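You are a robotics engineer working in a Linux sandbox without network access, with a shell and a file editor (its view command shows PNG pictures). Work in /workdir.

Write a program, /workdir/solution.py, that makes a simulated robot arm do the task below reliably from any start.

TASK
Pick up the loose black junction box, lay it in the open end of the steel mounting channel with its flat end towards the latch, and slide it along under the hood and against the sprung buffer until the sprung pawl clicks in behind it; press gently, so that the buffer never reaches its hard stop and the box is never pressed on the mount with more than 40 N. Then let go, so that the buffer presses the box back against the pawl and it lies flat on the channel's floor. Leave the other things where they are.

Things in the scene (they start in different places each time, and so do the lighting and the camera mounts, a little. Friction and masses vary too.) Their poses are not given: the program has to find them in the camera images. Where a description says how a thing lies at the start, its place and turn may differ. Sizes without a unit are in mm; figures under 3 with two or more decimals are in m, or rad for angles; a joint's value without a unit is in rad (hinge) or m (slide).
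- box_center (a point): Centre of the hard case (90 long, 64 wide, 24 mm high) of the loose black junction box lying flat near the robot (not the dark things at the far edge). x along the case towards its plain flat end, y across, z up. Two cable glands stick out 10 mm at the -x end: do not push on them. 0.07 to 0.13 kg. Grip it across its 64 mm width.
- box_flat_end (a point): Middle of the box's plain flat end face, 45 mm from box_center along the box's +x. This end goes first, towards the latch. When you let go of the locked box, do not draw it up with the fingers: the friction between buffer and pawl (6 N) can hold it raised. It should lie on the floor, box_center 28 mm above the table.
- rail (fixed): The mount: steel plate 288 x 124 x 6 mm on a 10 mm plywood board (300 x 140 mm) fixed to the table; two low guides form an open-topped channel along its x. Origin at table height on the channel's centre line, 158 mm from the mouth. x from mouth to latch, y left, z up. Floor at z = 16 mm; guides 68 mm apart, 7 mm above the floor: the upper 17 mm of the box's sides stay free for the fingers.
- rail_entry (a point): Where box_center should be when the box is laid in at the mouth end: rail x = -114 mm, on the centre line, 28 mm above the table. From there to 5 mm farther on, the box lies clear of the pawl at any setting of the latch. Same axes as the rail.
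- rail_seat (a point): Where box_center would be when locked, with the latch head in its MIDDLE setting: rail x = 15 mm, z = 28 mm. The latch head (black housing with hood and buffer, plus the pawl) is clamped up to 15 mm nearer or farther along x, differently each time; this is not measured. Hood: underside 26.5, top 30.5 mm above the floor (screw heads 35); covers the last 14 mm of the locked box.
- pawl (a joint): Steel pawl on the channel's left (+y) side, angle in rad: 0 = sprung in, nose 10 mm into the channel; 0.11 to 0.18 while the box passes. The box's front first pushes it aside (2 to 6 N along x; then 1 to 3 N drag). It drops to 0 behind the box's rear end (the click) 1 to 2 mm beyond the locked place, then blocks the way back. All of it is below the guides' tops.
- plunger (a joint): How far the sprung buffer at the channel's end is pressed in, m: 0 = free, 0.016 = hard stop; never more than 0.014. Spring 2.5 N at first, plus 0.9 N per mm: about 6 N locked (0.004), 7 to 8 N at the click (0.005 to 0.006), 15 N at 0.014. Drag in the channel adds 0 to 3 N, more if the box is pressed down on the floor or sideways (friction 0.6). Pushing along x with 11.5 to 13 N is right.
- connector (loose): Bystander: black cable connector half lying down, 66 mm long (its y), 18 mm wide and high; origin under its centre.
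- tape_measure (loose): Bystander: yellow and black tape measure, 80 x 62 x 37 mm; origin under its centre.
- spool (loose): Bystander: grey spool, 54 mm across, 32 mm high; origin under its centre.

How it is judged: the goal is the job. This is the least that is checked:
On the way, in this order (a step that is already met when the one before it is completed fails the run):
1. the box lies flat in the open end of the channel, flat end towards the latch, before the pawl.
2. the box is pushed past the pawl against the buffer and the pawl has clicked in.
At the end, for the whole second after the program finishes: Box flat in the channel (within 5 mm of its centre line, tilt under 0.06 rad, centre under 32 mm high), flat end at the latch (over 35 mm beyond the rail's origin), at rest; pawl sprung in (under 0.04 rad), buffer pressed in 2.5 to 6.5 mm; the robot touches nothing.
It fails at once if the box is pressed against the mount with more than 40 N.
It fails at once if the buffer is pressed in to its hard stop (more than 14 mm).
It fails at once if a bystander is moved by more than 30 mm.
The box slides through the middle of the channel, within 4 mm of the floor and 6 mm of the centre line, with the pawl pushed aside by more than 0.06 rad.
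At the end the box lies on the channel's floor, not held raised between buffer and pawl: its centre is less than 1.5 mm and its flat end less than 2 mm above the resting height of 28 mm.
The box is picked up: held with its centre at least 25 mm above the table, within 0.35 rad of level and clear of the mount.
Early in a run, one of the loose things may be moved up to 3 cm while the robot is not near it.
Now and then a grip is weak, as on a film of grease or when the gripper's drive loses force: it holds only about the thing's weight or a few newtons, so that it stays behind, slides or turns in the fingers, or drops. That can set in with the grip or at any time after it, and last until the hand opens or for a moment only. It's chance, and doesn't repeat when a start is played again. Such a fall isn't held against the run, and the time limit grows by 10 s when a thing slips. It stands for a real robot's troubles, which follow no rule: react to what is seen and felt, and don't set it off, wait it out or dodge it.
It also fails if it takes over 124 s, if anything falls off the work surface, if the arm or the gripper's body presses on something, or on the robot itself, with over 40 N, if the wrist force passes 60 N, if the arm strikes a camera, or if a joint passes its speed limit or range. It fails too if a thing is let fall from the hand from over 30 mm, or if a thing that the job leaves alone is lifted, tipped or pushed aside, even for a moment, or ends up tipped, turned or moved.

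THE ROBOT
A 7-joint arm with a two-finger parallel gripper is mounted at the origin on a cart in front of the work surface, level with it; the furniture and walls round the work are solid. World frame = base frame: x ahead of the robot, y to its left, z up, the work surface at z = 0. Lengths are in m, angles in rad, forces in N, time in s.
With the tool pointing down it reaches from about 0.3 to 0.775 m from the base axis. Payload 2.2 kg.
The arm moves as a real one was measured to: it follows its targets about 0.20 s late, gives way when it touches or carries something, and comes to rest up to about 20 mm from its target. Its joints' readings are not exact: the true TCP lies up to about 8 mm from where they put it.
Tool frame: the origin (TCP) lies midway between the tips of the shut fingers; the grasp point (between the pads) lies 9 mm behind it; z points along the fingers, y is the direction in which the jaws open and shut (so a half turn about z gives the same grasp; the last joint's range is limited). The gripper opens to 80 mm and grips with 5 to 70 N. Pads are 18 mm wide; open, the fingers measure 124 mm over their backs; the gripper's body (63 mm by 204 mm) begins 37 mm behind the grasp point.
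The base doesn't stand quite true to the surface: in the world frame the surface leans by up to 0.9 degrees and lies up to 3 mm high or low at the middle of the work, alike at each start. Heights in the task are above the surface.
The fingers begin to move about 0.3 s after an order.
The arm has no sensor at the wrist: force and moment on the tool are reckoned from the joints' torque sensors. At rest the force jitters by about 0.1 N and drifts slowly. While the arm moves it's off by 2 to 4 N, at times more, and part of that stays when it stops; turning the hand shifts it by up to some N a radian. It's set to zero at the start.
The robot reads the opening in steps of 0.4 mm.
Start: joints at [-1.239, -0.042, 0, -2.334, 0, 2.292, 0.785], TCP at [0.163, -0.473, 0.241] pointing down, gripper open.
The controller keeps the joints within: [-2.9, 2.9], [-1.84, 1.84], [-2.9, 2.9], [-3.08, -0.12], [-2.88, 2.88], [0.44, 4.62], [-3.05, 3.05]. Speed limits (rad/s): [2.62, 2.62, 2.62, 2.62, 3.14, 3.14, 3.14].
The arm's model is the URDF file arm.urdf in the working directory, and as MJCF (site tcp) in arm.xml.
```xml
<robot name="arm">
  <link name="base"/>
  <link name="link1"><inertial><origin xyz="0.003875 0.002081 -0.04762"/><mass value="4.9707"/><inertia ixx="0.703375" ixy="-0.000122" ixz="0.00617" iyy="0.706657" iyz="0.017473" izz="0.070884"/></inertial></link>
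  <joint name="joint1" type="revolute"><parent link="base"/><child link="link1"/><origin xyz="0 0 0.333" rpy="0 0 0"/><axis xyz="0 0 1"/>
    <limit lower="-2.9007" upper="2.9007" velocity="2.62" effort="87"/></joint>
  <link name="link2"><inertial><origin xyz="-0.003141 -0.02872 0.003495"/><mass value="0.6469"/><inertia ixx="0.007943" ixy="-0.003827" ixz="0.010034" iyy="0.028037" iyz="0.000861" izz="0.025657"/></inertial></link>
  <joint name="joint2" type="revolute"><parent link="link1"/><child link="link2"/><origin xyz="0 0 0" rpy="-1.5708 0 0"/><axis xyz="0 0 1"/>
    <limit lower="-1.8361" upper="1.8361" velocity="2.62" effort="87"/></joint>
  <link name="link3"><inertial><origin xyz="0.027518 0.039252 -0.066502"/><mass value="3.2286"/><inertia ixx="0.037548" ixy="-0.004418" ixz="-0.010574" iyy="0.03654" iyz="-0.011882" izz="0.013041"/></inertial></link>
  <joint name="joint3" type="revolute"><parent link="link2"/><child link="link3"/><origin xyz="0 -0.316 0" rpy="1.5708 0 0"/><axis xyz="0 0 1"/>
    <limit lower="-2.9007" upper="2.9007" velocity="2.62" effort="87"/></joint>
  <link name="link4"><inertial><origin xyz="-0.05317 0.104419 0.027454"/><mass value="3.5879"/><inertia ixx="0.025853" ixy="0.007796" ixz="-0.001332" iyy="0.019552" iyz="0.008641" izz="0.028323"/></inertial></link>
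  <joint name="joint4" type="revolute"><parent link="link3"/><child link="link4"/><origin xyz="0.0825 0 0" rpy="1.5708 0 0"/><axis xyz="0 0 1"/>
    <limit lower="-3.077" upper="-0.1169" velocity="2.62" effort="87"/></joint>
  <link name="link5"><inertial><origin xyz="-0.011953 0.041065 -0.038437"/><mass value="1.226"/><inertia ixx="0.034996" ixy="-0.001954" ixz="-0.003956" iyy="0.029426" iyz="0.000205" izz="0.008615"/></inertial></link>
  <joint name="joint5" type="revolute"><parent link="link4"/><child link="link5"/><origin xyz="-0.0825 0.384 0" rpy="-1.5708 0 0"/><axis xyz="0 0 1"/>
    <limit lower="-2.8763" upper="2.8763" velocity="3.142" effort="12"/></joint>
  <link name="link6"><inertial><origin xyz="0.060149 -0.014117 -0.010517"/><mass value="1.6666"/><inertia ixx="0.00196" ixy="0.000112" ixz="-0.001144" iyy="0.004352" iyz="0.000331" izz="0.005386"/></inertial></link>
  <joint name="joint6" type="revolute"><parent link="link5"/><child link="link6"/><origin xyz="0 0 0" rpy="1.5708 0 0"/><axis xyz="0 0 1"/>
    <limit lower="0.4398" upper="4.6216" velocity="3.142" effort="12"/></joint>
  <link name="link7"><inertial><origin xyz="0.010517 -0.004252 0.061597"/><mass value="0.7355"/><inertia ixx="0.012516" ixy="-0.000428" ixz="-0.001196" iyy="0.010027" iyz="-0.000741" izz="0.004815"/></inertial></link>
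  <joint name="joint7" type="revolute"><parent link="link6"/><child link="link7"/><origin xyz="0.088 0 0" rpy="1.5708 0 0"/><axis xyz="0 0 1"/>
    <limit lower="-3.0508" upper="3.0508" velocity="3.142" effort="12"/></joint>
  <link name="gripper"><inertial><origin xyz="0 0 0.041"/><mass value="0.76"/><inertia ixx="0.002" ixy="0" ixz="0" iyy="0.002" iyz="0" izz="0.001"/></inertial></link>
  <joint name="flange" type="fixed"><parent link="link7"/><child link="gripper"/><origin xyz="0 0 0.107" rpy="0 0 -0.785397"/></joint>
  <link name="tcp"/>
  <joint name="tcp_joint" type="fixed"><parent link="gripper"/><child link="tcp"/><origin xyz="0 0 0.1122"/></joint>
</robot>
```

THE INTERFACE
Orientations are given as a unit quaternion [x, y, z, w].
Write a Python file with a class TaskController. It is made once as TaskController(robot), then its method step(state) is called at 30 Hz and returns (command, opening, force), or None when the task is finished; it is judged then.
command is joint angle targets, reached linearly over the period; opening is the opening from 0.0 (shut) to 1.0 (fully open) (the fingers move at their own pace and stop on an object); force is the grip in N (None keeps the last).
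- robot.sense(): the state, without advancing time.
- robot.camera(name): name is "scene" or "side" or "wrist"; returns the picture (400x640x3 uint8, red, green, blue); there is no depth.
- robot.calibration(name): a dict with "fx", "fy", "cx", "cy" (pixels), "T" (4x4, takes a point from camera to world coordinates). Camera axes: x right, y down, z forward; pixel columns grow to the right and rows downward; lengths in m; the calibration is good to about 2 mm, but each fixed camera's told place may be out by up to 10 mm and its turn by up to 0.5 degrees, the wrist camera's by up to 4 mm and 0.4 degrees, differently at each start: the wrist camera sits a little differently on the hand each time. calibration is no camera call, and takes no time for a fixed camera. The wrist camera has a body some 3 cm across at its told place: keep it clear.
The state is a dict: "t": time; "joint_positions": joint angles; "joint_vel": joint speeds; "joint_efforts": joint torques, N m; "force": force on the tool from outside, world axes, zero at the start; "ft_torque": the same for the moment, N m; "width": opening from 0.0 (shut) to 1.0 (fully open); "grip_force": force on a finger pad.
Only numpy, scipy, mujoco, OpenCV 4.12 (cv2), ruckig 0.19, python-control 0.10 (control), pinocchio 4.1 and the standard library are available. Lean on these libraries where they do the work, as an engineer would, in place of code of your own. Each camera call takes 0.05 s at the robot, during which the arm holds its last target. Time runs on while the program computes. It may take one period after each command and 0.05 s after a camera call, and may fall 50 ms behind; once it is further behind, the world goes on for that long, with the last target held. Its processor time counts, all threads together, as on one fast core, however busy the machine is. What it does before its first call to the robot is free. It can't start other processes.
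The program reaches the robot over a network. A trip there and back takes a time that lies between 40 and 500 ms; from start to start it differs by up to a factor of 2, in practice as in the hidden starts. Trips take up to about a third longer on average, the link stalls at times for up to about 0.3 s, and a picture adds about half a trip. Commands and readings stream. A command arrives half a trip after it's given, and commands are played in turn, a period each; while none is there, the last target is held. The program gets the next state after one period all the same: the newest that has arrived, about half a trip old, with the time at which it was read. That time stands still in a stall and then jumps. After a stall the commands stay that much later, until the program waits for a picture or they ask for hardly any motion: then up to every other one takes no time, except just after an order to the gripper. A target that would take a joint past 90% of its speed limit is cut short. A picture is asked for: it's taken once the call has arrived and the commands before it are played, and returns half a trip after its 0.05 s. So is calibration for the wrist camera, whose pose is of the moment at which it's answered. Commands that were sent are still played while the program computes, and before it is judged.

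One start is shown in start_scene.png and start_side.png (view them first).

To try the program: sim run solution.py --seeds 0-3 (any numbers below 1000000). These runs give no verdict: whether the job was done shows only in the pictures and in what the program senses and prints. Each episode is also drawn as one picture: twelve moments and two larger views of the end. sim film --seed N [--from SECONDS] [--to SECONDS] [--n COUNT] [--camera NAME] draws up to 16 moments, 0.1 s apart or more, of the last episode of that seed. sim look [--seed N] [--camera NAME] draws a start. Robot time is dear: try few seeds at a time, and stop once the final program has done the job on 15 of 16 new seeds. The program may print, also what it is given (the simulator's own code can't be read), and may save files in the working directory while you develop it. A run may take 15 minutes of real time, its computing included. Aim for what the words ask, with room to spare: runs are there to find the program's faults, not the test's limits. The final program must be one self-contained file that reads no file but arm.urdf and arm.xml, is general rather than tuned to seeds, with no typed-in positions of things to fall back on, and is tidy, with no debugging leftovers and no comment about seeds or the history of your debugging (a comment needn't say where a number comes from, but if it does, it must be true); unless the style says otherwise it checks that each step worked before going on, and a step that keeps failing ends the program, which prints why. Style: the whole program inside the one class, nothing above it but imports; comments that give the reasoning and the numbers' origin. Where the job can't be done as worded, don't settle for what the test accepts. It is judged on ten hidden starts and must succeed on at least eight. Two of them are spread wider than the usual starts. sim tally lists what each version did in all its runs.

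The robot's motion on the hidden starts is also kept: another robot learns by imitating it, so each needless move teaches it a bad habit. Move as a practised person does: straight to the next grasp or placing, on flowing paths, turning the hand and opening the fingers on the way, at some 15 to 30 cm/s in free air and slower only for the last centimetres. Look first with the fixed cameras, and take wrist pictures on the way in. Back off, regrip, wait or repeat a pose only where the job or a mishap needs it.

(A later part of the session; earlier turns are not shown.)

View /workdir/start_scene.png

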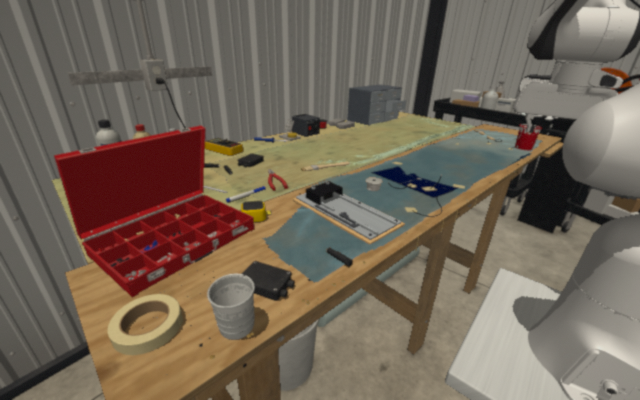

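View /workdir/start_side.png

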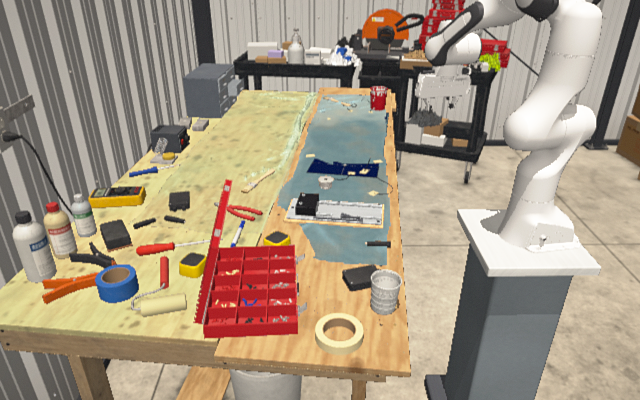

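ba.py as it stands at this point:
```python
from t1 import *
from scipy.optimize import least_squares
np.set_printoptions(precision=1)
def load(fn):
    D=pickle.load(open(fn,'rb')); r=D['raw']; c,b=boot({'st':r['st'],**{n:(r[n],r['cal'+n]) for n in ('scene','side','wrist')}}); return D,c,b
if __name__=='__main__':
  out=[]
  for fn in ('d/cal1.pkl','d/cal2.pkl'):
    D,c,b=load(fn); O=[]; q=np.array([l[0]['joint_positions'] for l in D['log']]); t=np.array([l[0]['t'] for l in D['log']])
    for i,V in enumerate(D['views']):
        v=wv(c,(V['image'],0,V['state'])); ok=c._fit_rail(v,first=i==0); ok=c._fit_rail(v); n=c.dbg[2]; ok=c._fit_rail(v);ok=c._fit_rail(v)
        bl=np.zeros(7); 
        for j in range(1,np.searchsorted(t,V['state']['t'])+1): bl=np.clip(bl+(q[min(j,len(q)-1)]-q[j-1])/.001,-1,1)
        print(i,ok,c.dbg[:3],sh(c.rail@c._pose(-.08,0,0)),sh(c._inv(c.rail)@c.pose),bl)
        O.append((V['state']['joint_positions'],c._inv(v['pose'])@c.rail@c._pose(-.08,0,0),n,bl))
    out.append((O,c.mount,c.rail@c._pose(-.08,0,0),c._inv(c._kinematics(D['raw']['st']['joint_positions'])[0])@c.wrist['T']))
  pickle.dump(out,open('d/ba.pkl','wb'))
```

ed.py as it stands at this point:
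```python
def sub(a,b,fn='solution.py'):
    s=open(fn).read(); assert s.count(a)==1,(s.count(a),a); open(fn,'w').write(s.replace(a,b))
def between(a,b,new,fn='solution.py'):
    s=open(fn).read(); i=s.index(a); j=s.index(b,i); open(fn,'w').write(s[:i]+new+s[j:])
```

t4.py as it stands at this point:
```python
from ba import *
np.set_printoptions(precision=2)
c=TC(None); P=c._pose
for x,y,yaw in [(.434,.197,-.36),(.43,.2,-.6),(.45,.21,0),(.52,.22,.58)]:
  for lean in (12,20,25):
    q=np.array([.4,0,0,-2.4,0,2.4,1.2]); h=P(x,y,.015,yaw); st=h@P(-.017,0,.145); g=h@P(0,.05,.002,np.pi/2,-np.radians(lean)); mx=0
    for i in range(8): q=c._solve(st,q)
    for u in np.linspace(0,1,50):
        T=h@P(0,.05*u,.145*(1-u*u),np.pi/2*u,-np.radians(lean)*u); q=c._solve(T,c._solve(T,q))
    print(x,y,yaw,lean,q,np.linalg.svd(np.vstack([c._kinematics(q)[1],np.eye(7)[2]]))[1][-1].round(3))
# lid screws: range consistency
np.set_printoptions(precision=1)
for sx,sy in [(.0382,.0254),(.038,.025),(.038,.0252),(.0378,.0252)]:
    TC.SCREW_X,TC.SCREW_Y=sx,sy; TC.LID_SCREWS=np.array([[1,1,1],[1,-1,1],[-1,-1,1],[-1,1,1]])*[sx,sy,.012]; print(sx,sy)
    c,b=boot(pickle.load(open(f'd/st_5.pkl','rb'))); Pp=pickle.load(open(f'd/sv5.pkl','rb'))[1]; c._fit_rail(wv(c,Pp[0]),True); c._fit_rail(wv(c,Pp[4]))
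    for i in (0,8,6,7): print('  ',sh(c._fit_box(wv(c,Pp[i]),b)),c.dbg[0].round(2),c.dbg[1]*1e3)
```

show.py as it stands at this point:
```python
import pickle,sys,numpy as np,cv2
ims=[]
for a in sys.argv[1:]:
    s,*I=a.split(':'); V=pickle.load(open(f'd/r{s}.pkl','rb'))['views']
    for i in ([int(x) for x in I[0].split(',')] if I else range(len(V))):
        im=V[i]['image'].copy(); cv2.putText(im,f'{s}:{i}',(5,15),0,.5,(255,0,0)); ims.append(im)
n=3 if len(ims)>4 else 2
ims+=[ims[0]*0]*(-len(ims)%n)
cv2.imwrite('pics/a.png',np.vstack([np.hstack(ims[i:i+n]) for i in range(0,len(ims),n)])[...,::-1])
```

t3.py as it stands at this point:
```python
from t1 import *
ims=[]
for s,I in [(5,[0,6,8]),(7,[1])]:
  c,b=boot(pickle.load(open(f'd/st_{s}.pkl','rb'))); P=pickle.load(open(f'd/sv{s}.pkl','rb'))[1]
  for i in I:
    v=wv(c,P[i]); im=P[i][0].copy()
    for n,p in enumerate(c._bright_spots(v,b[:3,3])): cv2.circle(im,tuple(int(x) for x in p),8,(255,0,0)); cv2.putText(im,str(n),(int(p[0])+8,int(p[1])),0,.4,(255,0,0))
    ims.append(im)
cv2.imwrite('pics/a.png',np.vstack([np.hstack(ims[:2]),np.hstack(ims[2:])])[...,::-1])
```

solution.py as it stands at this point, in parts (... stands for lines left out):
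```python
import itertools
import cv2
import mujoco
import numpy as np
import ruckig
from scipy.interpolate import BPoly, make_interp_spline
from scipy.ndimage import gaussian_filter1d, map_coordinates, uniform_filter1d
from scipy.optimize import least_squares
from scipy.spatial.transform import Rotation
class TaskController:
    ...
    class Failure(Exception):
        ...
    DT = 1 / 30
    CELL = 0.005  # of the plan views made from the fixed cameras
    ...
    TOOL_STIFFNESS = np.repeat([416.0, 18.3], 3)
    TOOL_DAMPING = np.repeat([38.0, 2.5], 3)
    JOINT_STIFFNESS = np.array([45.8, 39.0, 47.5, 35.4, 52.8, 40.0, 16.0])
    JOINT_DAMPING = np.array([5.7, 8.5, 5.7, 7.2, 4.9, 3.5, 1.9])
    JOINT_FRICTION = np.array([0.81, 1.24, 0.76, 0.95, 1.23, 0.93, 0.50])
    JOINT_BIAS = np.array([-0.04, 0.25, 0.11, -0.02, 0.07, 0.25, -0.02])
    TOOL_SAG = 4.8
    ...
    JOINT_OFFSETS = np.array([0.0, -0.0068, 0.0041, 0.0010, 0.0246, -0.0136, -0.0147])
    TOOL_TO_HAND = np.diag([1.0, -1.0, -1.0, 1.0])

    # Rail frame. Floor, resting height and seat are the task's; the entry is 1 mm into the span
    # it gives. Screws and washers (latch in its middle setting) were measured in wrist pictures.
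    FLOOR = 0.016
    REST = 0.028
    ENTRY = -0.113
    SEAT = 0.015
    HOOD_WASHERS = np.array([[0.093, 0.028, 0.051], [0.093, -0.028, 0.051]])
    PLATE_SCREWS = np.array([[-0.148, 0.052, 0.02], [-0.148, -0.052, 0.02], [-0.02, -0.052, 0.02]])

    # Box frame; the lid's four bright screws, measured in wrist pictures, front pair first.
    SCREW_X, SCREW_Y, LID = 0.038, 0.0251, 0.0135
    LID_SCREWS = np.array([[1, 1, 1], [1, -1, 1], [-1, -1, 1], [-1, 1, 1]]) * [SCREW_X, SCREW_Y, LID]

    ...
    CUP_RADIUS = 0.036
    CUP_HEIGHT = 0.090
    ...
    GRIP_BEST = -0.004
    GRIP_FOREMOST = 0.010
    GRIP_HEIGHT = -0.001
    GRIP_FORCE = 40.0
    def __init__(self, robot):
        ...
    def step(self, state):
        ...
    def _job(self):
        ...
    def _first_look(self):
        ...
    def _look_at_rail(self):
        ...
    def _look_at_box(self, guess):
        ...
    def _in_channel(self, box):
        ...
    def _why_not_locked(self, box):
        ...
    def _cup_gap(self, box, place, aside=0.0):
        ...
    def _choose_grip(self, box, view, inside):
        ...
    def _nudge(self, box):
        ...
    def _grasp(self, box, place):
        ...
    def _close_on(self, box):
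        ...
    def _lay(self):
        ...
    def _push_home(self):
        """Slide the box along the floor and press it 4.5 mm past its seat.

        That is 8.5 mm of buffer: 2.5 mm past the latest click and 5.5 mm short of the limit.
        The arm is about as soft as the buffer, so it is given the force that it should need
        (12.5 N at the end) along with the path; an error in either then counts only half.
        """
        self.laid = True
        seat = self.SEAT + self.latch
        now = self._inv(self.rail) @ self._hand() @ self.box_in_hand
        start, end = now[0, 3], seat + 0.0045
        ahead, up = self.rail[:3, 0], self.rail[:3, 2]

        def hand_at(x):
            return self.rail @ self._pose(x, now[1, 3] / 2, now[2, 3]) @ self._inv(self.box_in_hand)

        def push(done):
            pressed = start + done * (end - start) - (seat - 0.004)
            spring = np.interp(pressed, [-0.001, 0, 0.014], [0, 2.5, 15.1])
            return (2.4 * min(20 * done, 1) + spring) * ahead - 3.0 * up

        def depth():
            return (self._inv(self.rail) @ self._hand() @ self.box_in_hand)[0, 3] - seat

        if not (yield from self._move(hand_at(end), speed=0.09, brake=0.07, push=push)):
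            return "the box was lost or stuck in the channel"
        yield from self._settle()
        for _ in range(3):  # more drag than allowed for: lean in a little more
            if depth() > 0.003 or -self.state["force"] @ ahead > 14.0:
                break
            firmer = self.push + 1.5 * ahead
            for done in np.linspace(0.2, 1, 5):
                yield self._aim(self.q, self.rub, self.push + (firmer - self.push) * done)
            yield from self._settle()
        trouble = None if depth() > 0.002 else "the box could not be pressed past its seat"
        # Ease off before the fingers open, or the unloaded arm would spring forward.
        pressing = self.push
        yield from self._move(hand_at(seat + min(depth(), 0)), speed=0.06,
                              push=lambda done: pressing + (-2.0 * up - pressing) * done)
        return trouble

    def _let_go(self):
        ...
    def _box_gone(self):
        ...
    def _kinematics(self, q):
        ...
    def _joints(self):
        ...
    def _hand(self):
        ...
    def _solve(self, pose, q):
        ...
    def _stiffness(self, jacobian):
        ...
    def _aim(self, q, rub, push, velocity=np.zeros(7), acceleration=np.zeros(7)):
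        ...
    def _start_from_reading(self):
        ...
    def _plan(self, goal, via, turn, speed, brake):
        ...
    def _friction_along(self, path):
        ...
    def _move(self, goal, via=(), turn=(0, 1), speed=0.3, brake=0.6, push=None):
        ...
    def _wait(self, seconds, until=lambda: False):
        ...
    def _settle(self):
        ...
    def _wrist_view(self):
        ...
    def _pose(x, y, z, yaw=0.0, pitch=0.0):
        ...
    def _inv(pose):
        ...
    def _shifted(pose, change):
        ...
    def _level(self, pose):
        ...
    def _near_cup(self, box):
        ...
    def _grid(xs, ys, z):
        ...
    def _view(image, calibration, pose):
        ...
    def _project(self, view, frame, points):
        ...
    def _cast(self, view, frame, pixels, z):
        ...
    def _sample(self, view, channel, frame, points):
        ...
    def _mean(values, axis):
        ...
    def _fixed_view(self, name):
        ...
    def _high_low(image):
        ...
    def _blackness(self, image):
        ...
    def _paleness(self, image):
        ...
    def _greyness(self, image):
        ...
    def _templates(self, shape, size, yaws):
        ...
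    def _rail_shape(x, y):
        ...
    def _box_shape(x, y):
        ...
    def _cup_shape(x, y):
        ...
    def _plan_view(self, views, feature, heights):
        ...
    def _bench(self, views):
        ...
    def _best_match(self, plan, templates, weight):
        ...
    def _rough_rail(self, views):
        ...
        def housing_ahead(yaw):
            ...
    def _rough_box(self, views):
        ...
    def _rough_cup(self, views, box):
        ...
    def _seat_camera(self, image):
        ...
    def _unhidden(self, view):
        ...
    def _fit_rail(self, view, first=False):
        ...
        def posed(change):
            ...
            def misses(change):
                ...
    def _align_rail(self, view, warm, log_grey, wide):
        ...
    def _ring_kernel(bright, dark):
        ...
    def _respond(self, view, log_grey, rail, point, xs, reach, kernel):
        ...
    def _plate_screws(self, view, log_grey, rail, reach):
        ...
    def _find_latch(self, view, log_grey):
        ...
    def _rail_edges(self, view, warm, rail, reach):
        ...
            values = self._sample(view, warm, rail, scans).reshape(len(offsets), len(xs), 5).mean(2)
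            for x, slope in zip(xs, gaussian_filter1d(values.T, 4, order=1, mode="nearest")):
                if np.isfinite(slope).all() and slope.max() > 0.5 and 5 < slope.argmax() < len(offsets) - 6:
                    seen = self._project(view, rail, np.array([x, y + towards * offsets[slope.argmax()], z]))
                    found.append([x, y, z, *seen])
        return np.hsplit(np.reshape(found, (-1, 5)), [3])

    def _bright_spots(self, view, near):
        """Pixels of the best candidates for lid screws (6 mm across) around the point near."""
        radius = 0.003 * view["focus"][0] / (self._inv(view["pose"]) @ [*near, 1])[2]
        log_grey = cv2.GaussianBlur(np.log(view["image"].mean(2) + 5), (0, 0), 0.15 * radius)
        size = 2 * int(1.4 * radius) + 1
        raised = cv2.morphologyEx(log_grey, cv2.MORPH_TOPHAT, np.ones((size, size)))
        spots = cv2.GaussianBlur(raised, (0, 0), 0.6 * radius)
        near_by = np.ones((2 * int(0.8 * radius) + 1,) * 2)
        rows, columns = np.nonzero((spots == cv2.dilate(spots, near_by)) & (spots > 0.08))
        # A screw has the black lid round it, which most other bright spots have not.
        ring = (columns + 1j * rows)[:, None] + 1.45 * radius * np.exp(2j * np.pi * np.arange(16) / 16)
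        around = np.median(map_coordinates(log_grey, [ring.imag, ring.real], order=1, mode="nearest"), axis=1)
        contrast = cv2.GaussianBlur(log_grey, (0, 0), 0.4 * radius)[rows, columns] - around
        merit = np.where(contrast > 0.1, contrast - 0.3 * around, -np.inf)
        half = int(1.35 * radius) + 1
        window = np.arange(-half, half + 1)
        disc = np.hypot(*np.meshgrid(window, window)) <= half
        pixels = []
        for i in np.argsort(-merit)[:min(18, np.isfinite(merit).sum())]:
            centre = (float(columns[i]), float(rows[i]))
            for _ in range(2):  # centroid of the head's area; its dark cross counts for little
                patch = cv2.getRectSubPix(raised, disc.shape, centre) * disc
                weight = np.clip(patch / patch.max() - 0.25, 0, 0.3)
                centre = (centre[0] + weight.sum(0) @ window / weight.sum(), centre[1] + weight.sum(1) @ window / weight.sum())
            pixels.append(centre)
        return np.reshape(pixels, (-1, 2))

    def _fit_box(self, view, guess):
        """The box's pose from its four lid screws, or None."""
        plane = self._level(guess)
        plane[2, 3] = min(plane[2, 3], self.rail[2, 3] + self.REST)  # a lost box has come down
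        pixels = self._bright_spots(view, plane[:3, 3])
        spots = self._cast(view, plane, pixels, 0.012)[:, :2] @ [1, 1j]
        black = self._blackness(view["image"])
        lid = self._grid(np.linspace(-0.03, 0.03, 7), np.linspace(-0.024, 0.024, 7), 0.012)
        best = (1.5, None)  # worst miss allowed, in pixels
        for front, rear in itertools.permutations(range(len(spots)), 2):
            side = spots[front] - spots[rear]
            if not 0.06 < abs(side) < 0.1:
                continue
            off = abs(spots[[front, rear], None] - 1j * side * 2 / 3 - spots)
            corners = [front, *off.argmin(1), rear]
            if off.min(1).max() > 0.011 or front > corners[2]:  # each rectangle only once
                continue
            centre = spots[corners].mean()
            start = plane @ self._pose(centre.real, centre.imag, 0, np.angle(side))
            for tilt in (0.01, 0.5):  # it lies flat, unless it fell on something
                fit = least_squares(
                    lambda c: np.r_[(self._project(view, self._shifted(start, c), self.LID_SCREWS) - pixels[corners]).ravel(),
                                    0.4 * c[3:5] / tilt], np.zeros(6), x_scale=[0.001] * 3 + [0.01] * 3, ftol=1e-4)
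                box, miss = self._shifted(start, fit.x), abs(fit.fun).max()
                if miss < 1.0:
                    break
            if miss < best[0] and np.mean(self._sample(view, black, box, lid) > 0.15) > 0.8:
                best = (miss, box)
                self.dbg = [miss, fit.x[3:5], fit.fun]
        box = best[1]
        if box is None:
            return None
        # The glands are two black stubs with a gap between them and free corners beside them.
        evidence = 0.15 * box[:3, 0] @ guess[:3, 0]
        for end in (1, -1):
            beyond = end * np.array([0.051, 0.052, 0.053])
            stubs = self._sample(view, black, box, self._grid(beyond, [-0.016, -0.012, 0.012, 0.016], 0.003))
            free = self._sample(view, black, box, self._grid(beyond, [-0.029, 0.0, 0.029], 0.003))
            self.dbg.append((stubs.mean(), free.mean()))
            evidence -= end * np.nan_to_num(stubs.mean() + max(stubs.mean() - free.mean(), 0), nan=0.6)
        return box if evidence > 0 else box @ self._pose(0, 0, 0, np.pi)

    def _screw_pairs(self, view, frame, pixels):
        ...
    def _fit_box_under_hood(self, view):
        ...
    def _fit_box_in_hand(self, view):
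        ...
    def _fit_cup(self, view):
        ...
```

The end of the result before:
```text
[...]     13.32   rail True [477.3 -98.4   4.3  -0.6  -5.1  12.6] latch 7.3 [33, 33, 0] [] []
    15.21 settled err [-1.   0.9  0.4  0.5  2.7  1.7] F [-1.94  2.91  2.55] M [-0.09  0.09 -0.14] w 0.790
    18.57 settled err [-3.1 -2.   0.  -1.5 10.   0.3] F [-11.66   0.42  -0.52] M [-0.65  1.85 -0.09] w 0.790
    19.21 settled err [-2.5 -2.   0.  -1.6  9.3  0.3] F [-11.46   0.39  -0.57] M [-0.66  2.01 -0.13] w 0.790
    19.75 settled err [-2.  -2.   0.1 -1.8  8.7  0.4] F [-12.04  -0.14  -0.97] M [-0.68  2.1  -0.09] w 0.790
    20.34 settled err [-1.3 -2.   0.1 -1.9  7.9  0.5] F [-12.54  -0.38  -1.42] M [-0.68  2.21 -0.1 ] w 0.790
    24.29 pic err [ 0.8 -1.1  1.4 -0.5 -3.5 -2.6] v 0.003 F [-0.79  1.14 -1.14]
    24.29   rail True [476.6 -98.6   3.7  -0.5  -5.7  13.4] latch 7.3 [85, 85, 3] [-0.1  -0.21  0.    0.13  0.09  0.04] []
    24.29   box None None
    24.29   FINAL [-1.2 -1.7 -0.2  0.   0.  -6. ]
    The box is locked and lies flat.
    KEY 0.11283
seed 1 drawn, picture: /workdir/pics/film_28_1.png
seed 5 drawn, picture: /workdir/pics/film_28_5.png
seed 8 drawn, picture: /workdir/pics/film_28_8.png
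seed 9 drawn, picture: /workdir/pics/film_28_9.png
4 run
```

```bash
cd /workdir; cat > t5.py <<'E'
from ba import *
import sys
ims=[]
for a in sys.argv[1:]:
  s,I=a.split(':'); D,c,b=load(f'd/r{s}.pkl')
  for i in map(int,I.split(',')):
    V=D['views'][i]; v=wv(c,(V['image'],0,V['state'])); im=V['image'].copy()
    near=(c.pose@V['bih'])[:3]@[.038,0,.0135,1] if V['holding'] else c.pose[:3,3]*[1,1,0]+[0,0,.04]
    for n,p in enumerate(c._bright_spots(v,near)): cv2.drawMarker(im,tuple(int(round(x)) for x in p),(255,0,0),0,5); cv2.putText(im,str(n),(int(p[0])+10,int(p[1])),0,.4,(0,255,0))
    ims.append(cv2.resize(im[100:400,140:560],None,fx=2,fy=2))
ims+=[ims[0]*0]*(len(ims)%2)
cv2.imwrite('pics/a.png',np.vstack([np.hstack(ims[i:i+2]) for i in range(0,len(ims),2)])[...,::-1])
E
python t5.py 5:3,5,6 1:2
```

View /workdir/pics/a.png

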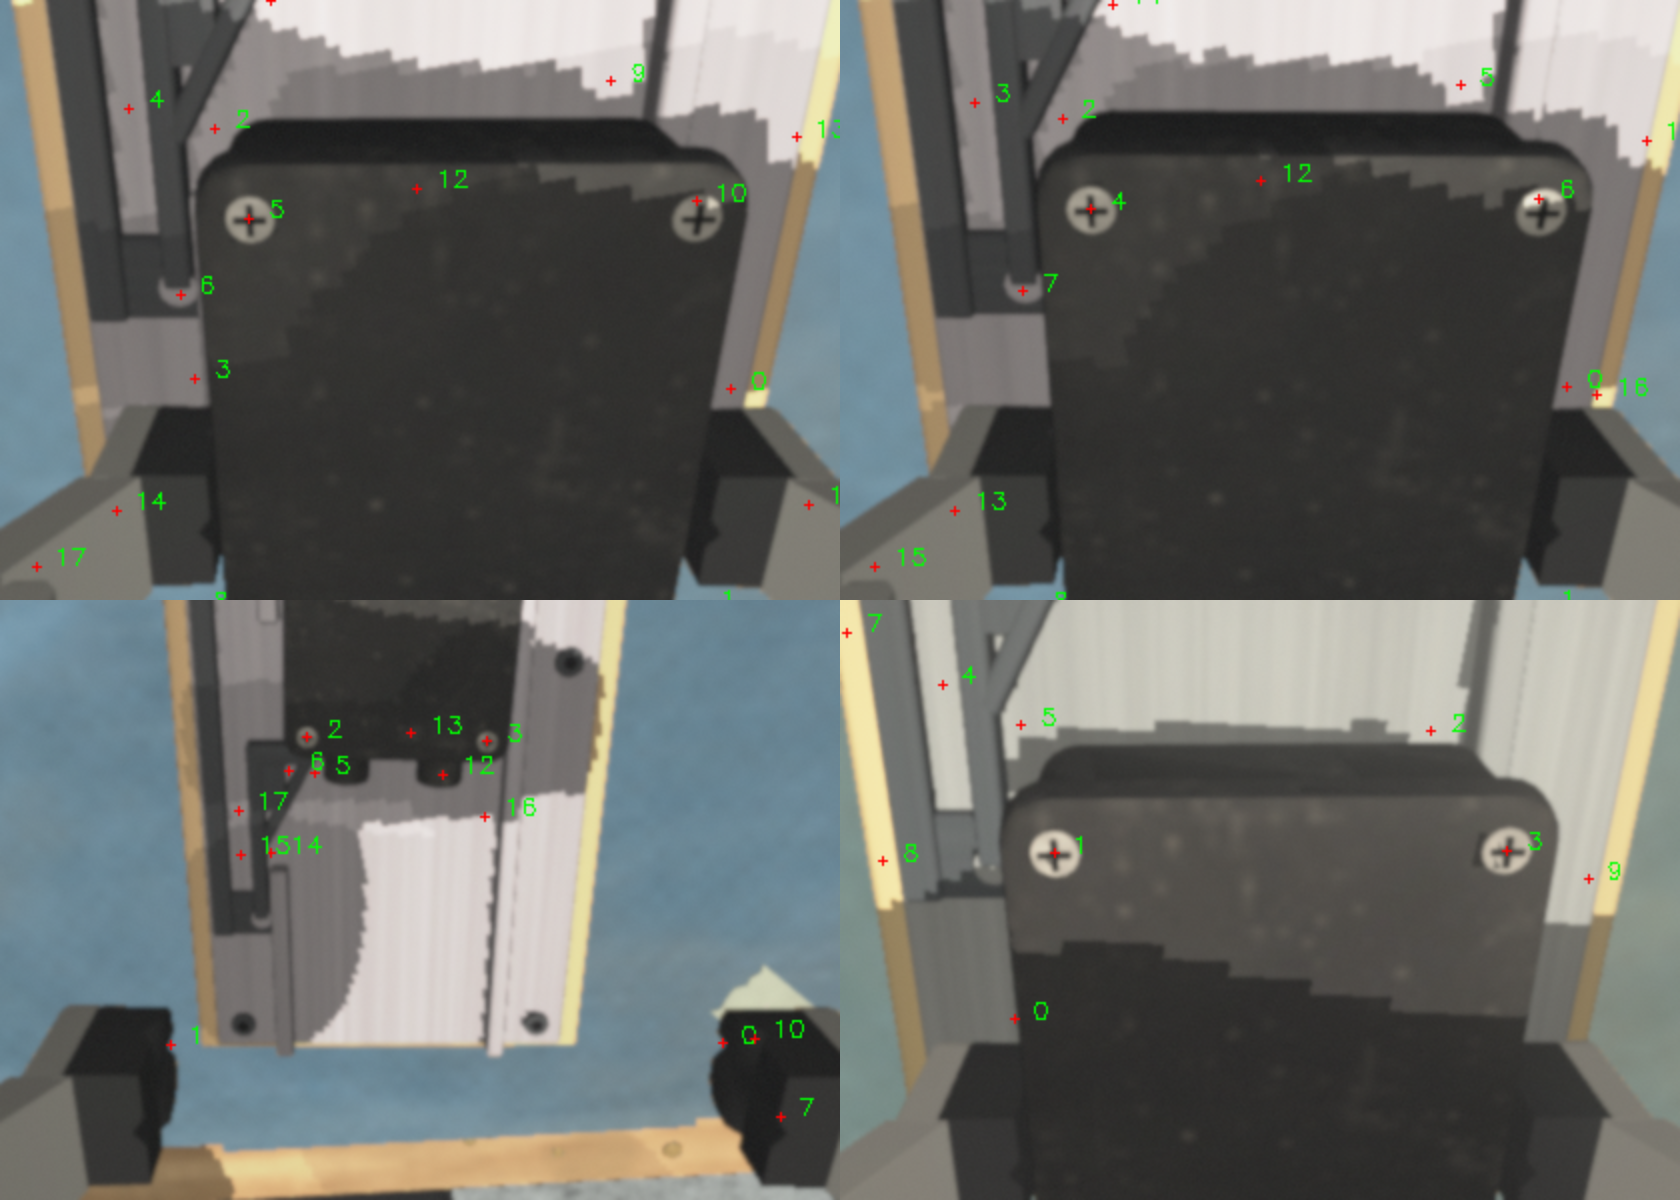

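```bash
cd /workdir; python - <<'E'
from ed import *
between('    def _bright_spots','    def _fit_box(self','''    def _screw_heads(self, view, near):
        """Pixels of the round bright spots that have a lid screw's size (5.7 mm) at the point near."""
        radius = 0.00285 * view["focus"][0] / (self._inv(view["pose"]) @ [*near, 1])[2]
        log_grey = cv2.GaussianBlur(np.log(view["image"].mean(2) + 5), (0, 0), 0.08 * radius)
        raised = cv2.morphologyEx(log_grey, cv2.MORPH_TOPHAT, np.ones((2 * int(1.5 * radius) + 1,) * 2))
        spots = cv2.GaussianBlur(raised, (0, 0), 0.6 * radius)
        rows, columns = np.nonzero((spots == cv2.dilate(spots, np.ones((2 * int(0.8 * radius) + 1,) * 2))) & (spots > 0.07))
        # Glints and shadows would pull a centroid, so fit an ellipse to each spot's outline.
        centres = columns + 1j * rows
        rays = np.exp(2j * np.pi * np.arange(32) / 32)
        harmonics = np.c_[np.ones(32), rays.real, rays.imag, (rays ** 2).real, (rays ** 2).imag]
        for low, high in ((0.4, 1.7), (0.55, 1.45), (0.55, 1.45)):
            radii = np.arange(low, high, 0.04) * radius
            scans = centres[:, None, None] + rays[:, None] * radii
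            values = map_coordinates(log_grey, [scans.imag, scans.real], order=1, mode="nearest")
            drop = -gaussian_filter1d(values, 2, order=1, mode="nearest")
            outline = radii[drop.argmax(2)]
            weight = crisp = drop.max(2) > 0.012
            for _ in range(4):
                weighted = harmonics.T * (weight[:, None] + 1e-3)
                shape = np.linalg.solve(weighted @ harmonics, weighted @ outline[..., None])[..., 0]
                miss = abs(outline - shape @ harmonics.T) / (0.05 * radius + 0.25)
                weight = crisp / (1 + miss ** 4)
            centres = centres + shape[:, 1] + 1j * shape[:, 2]
        roundness = weight.mean(1) * (np.hypot(shape[:, 3], shape[:, 4]) < 0.22 * shape[:, 0])
        self.dbg4 = np.sort(roundness)[::-1][:8]
        centres = centres[np.argsort(-roundness)[:min(14, np.sum(roundness > 0.55))]]
        return np.c_[centres.real, centres.imag]

''')
s=open('solution.py').read().replace('_bright_spots','_screw_heads'); open('solution.py','w').write(s)
sub('[[0.093, 0.028, 0.051], [0.093, -0.028, 0.051]]','[[0.0943, 0.028, 0.051], [0.0943, -0.028, 0.051]]')
sub('seat + 0.0045','seat + 0.0055'); sub('(2.4 * min','(3.0 * min'); sub('depth() > 0.003 or','depth() > 0.0028 or'); sub('self.push + 1.5 * ahead','self.push + 2.5 * ahead')
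E
sed -i 's/_bright_spots/_screw_heads/; s/^    ims.append/    print(a,i,c.dbg4.round(2).tolist()); ims.append/' t5.py; python t5.py 5:3,5,6 1:2
cat > t6.py <<'E'
from ba import *
import sys
np.set_printoptions(precision=2)
for s in sys.argv[1:]:
    D,c,b=load(f'd/r{s}.pkl'); c.latch=D['latch']
    for i,V in enumerate(D['views'][1:],1):
        c.rail=V['rail']; v=wv(c,(V['image'],0,V['state'])); t=time.process_time()
        if V['holding']: c.box_in_hand=V['bih']; c.dbg2=[np.zeros(3),0]; r=c._fit_box_in_hand(v),c.dbg2[0]*1e3,round(c.dbg2[1]*1e3,1)
        else:
            g=c.pose@c._pose(.02,0,0); g[2,3]=.017; x=c._fit_box(v,g)
            if x is not None: r=sh(c._inv(c.rail)@x),round(c.dbg[0],2)
            else: x=c._fit_box_under_hood(v); r='F',x is not None and sh(c._inv(c.rail@c._pose(.015+c.latch,0,.028))@x)
        print(s,i,*r,c.dbg4[:6],round(time.process_time()-t,2))
E
OMP_NUM_THREADS=1 python t6.py 1 5 7 8 9
```

View /workdir/pics/a.png

```text
5:3,5,6 3 [1.0, 0.66, 0.52, 0.48, 0.46, 0.46, 0.41, 0.38]
5:3,5,6 5 [0.99, 0.8, 0.56, 0.49, 0.49, 0.47, 0.45, 0.44]
5:3,5,6 6 [1.0, 0.99, 0.89, 0.84, 0.72, 0.66, 0.63, 0.61]
1:2 2 [1.0, 1.0, 0.5, 0.46, 0.46, 0.4, 0.36, 0.31]
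1 1 [-28.  267.4  14.3   2.2   2.2 -99.9] 0.15 [1.   0.99 0.99 0.98 0.98 0.85] 0.04
1 2 False [-0.15  0.31  0.34] 6.8 [1.   1.   0.5  0.46 0.46 0.4 ] 0.02
1 3 F [-1.4 -2.   0.1  0.   0.  -5. ] [0.99 0.99 0.98 0.9  0.7  0.65] 0.06
5 1 [-216.   315.7   14.3    1.8    4.4 -175.6] 0.18 [1.   1.   0.99 0.99 0.78 0.78] 0.07
5 2 [-222.9  279.3   14.1    1.1    2.1 -178.5] 0.11 [1.   0.99 0.99 0.98 0.98 0.8 ] 0.05
5 3 True [0. 0. 0.] 0.0 [1.   0.66 0.52 0.48 0.46 0.46] 0.03
5 4 [-131.8   -0.3   28.4    0.     2.7   49.1] 0.11 [0.99 0.99 0.98 0.96 0.84 0.83] 0.05
5 5 True [0. 0. 0.] 0.0 [0.99 0.8  0.56 0.49 0.49 0.47] 0.03
5 6 F [ -2.   -0.7  -0.1   0.    0.  -29.7] [1.   1.   0.91 0.88 0.7  0.64] 0.07
5 7 F [-1.4 -1.5  0.3  0.   0.  -5.5] [0.99 0.99 0.88 0.87 0.78 0.64] 0.07
7 1 [-129.9  320.7   13.6    0.9    0.9  782.3] 0.17 [1.   1.   0.99 0.98 0.98 0.96] 0.06
7 2 [-107.7  298.5   13.5    0.5    1.2  785. ] 0.07 [1.   1.   1.   1.   0.99 0.98] 0.06
7 3 False [0.93 0.31 1.12] 5.8 [1.   1.   0.8  0.55 0.47 0.46] 0.03
7 4 [-103.2   -3.7   31.4 -114.9    5.7   -7.8] 0.09 [0.99 0.98 0.97 0.97 0.85 0.84] 0.08
7 5 False [1.72 0.01 1.68] 2.6 [1.   1.   0.78 0.62 0.54 0.49] 0.03
7 6 F [-0.1 -0.8  0.3  0.   0.  -0.1] [1.   0.99 0.9  0.89 0.89 0.89] 0.11
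8 1 [ -64.4  221.7   13.9   -0.2    4.2 -348.4] 0.17 [1.   1.   1.   1.   0.99 0.99] 0.05
8 2 False [-0.35 -0.04  0.4 ] 1.7 [1.   0.99 0.97 0.78 0.54 0.49] 0.03
8 3 F [-1.3 -2.   0.2  0.   0.  -3.3] [0.99 0.99 0.94 0.86 0.83 0.74] 0.08
9 1 [-115.6  264.2   14.9    1.7    2.2 -393.7] 0.16 [1.   1.   0.99 0.99 0.98 0.85] 0.05
9 2 False [-1.03 -0.18 -0.12] 3.7 [1.   1.   0.78 0.57 0.44 0.43] 0.03
9 3 F [-1.9 -1.9 -0.3  0.   0.  -6.3] [1.   0.99 0.97 0.92 0.68 0.62] 0.07
```

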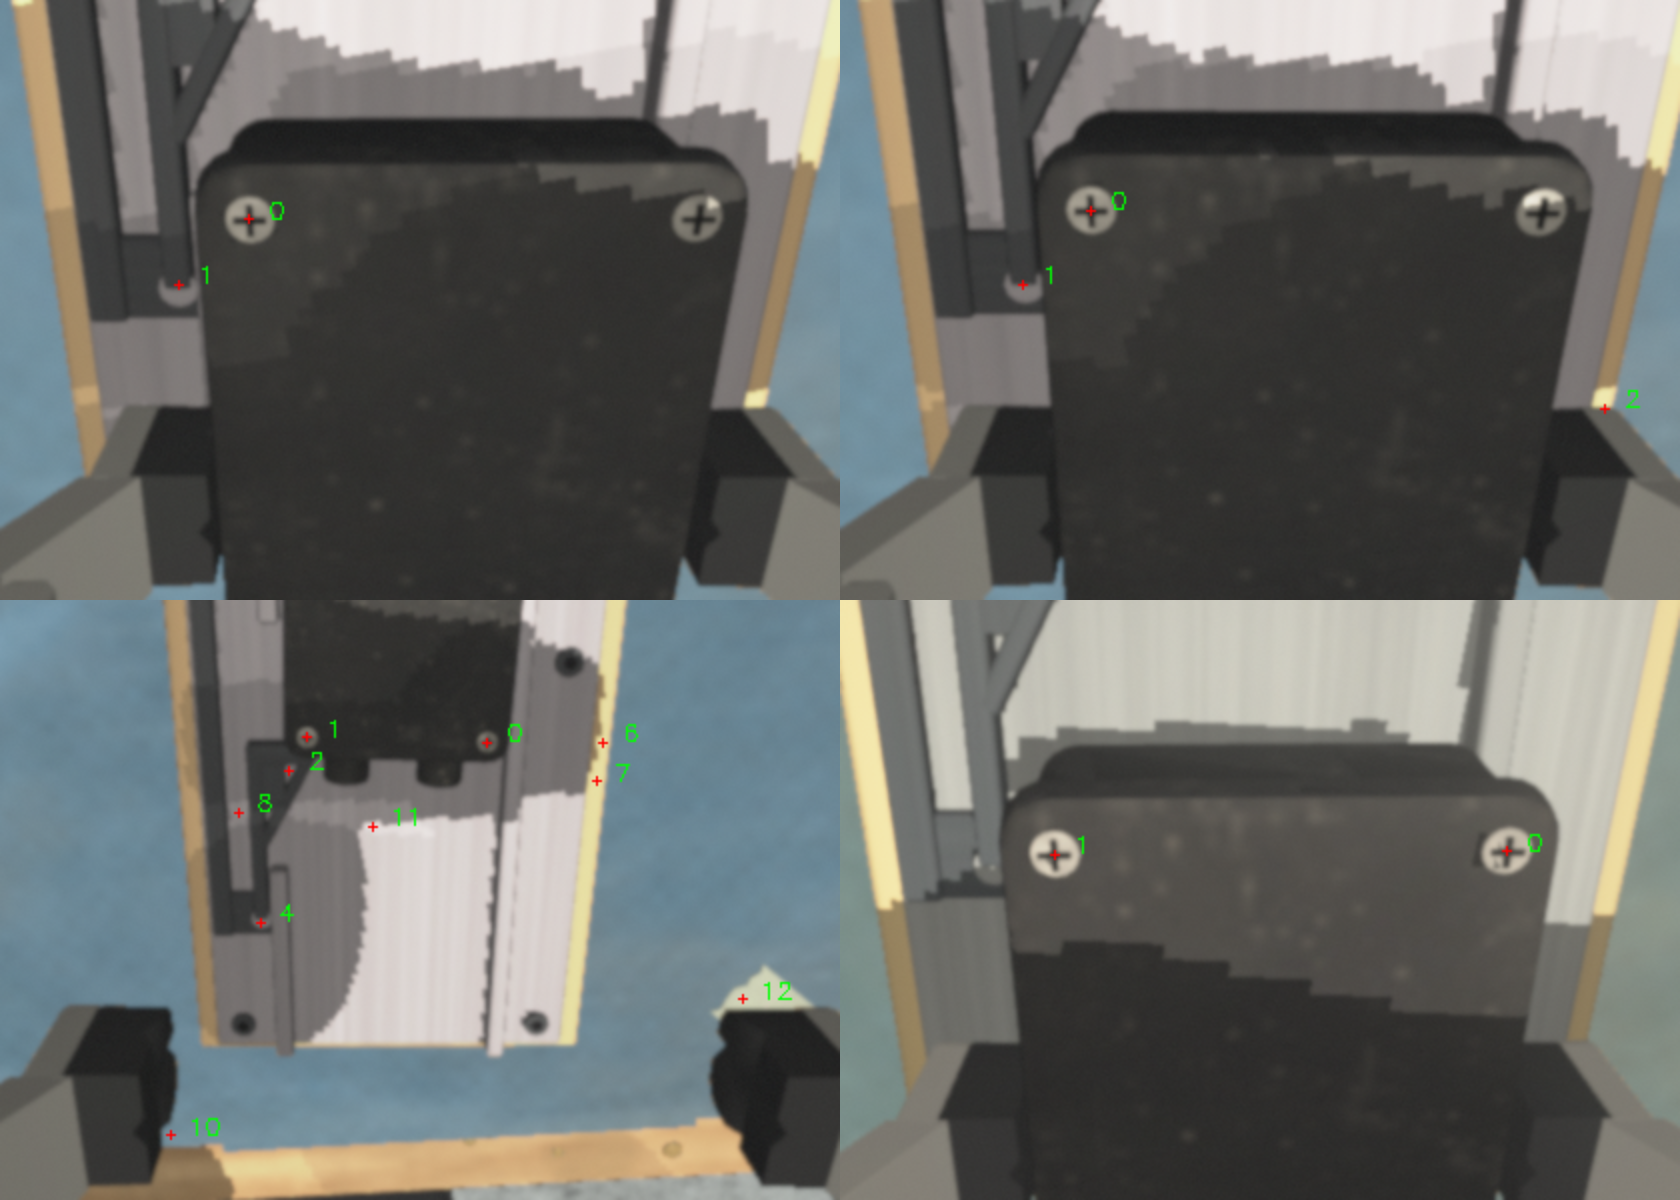

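```bash
cd /workdir; python - <<'E'
from ed import *
between('        raised = cv2.morph','        harmonics =','''        # Glints and shadows would pull a centroid, so go by the outline: first count the
        # directions in which it gets darker one radius out, then fit an ellipse.
        smooth = cv2.GaussianBlur(log_grey, (0, 0), 0.12 * radius)
        slope_y, slope_x = np.gradient(smooth * radius)
        rays = np.exp(2j * np.pi * np.arange(32) / 32)
        votes = np.zeros_like(smooth)
        for ray in rays[::2]:
            darker = np.clip(cv2.addWeighted(slope_x, -ray.real, slope_y, -ray.imag, 0), 0, 0.5)
            votes += np.roll(darker, (-round(radius * ray.imag), -round(radius * ray.real)), (0, 1))
        votes = cv2.GaussianBlur(votes, (0, 0), 0.2 * radius)
        rows, columns = np.nonzero((votes == cv2.dilate(votes, np.ones((2 * int(radius) + 1,) * 2))) & (votes > 3.5))
        centres = columns + 1j * rows
''')
sub('''        for low, high in ((0.4, 1.7), (0.55, 1.45), (0.55, 1.45)):
            radii = np.arange(low, high, 0.04) * radius
''','''        radii = np.arange(0.6, 1.42, 0.04) * radius
        for _ in range(3):
''')
sub('''            for _ in range(4):
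                weighted''','''            for _ in range(5):
                weighted''')
E
OMP_NUM_THREADS=1 python t6.py 1 5 7 8 9;OMP_NUM_THREADS=1 python t4.py | tail -15 | head -5
```

```text
1 1 [ -28.   267.4   14.2    2.1    1.9 -100.1] 0.17 [1.   1.   0.99 0.99 0.97 0.92] 0.06
1 2 False [-0.15  0.32  0.34] 7.2 [1.   1.   0.52 0.47 0.47 0.45] 0.04
1 3 F [-1.4 -2.   0.1  0.   0.  -4.6] [1.   0.99 0.98 0.87 0.73 0.69] 0.1
5 1 [-216.   315.7   14.3    1.8    4.3 -175.8] 0.17 [1.   0.99 0.99 0.99 0.72 0.72] 0.06
5 2 [-223.   279.3   14.1    1.1    2.2 -178.6] 0.11 [1.   0.99 0.99 0.99 0.98 0.83] 0.07
5 3 False [-0.36 -0.13  0.18] 2.6 [1.   0.99 0.65 0.62 0.52 0.5 ] 0.05
5 4 [-131.8   -0.3   28.4    0.1    3.2   48.9] 0.13 [1.   0.99 0.99 0.96 0.88 0.86] 0.07
5 5 False [ 0.01 -0.36  0.42] -5.3 [1.   1.   0.74 0.48 0.48 0.48] 0.05
5 6 F [ -2.   -0.7  -0.1   0.    0.  -29.8] [0.99 0.98 0.9  0.65 0.64 0.63] 0.11
5 7 F [-1.4 -1.5  0.2  0.   0.  -5.6] [1.   1.   0.8  0.75 0.69 0.67] 0.11
7 1 [-129.9  320.7   13.7    0.6    0.9  782.4] 0.15 [1.   0.99 0.97 0.95 0.91 0.87] 0.07
7 2 [-107.7  298.5   13.6    0.6    1.3  784.8] 0.07 [1.   0.99 0.99 0.97 0.97 0.93] 0.06
7 3 False [0.94 0.31 1.15] 6.0 [1.   1.   0.48 0.48 0.46 0.46] 0.04
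7 4 [-103.2   -3.7   31.4 -115.1    5.4   -7.6] 0.09 [0.98 0.98 0.97 0.97 0.86 0.85] 0.12
7 5 False [1.7  0.   1.67] 2.9 [1.   1.   0.77 0.62 0.55 0.45] 0.05
7 6 F [-0.1 -0.8  0.3  0.   0.  -0.5] [0.99 0.99 0.76 0.75 0.75 0.74] 0.12
8 1 [ -64.4  221.7   13.9    0.2    4.4 -348.6] 0.17 [1.   1.   1.   0.99 0.99 0.99] 0.06
8 2 False [-0.34 -0.04  0.4 ] 1.6 [1.   0.99 0.51 0.46 0.46 0.45] 0.05
8 3 F [-1.3 -2.   0.2  0.   0.  -2.9] [1.   0.99 0.97 0.87 0.81 0.71] 0.1
9 1 [-115.6  264.2   14.8    1.8    2.6 -393.9] 0.2 [1.   0.99 0.99 0.99 0.87 0.74] 0.06
9 2 False [-1.03 -0.2  -0.15] 3.7 [1.   1.   0.78 0.52 0.47 0.46] 0.05
9 3 F [-1.9 -1.9 -0.3  0.   0.  -6.5] [1.   1.   0.88 0.77 0.66 0.65] 0.1
0.038 0.025
   None 66 66000.0
   [ 433.9  197.6   20.3    0.8    2.4 -361.7] 0.13 [2.6 3.2]
   [ 434.5  197.    20.3    2.1    0.2 -362.4] 0.16 [3.9 1. ]
   [ 434.4  197.    20.4    4.3    1.3 -361.8] 0.25 [-6.1 -2.1]
```

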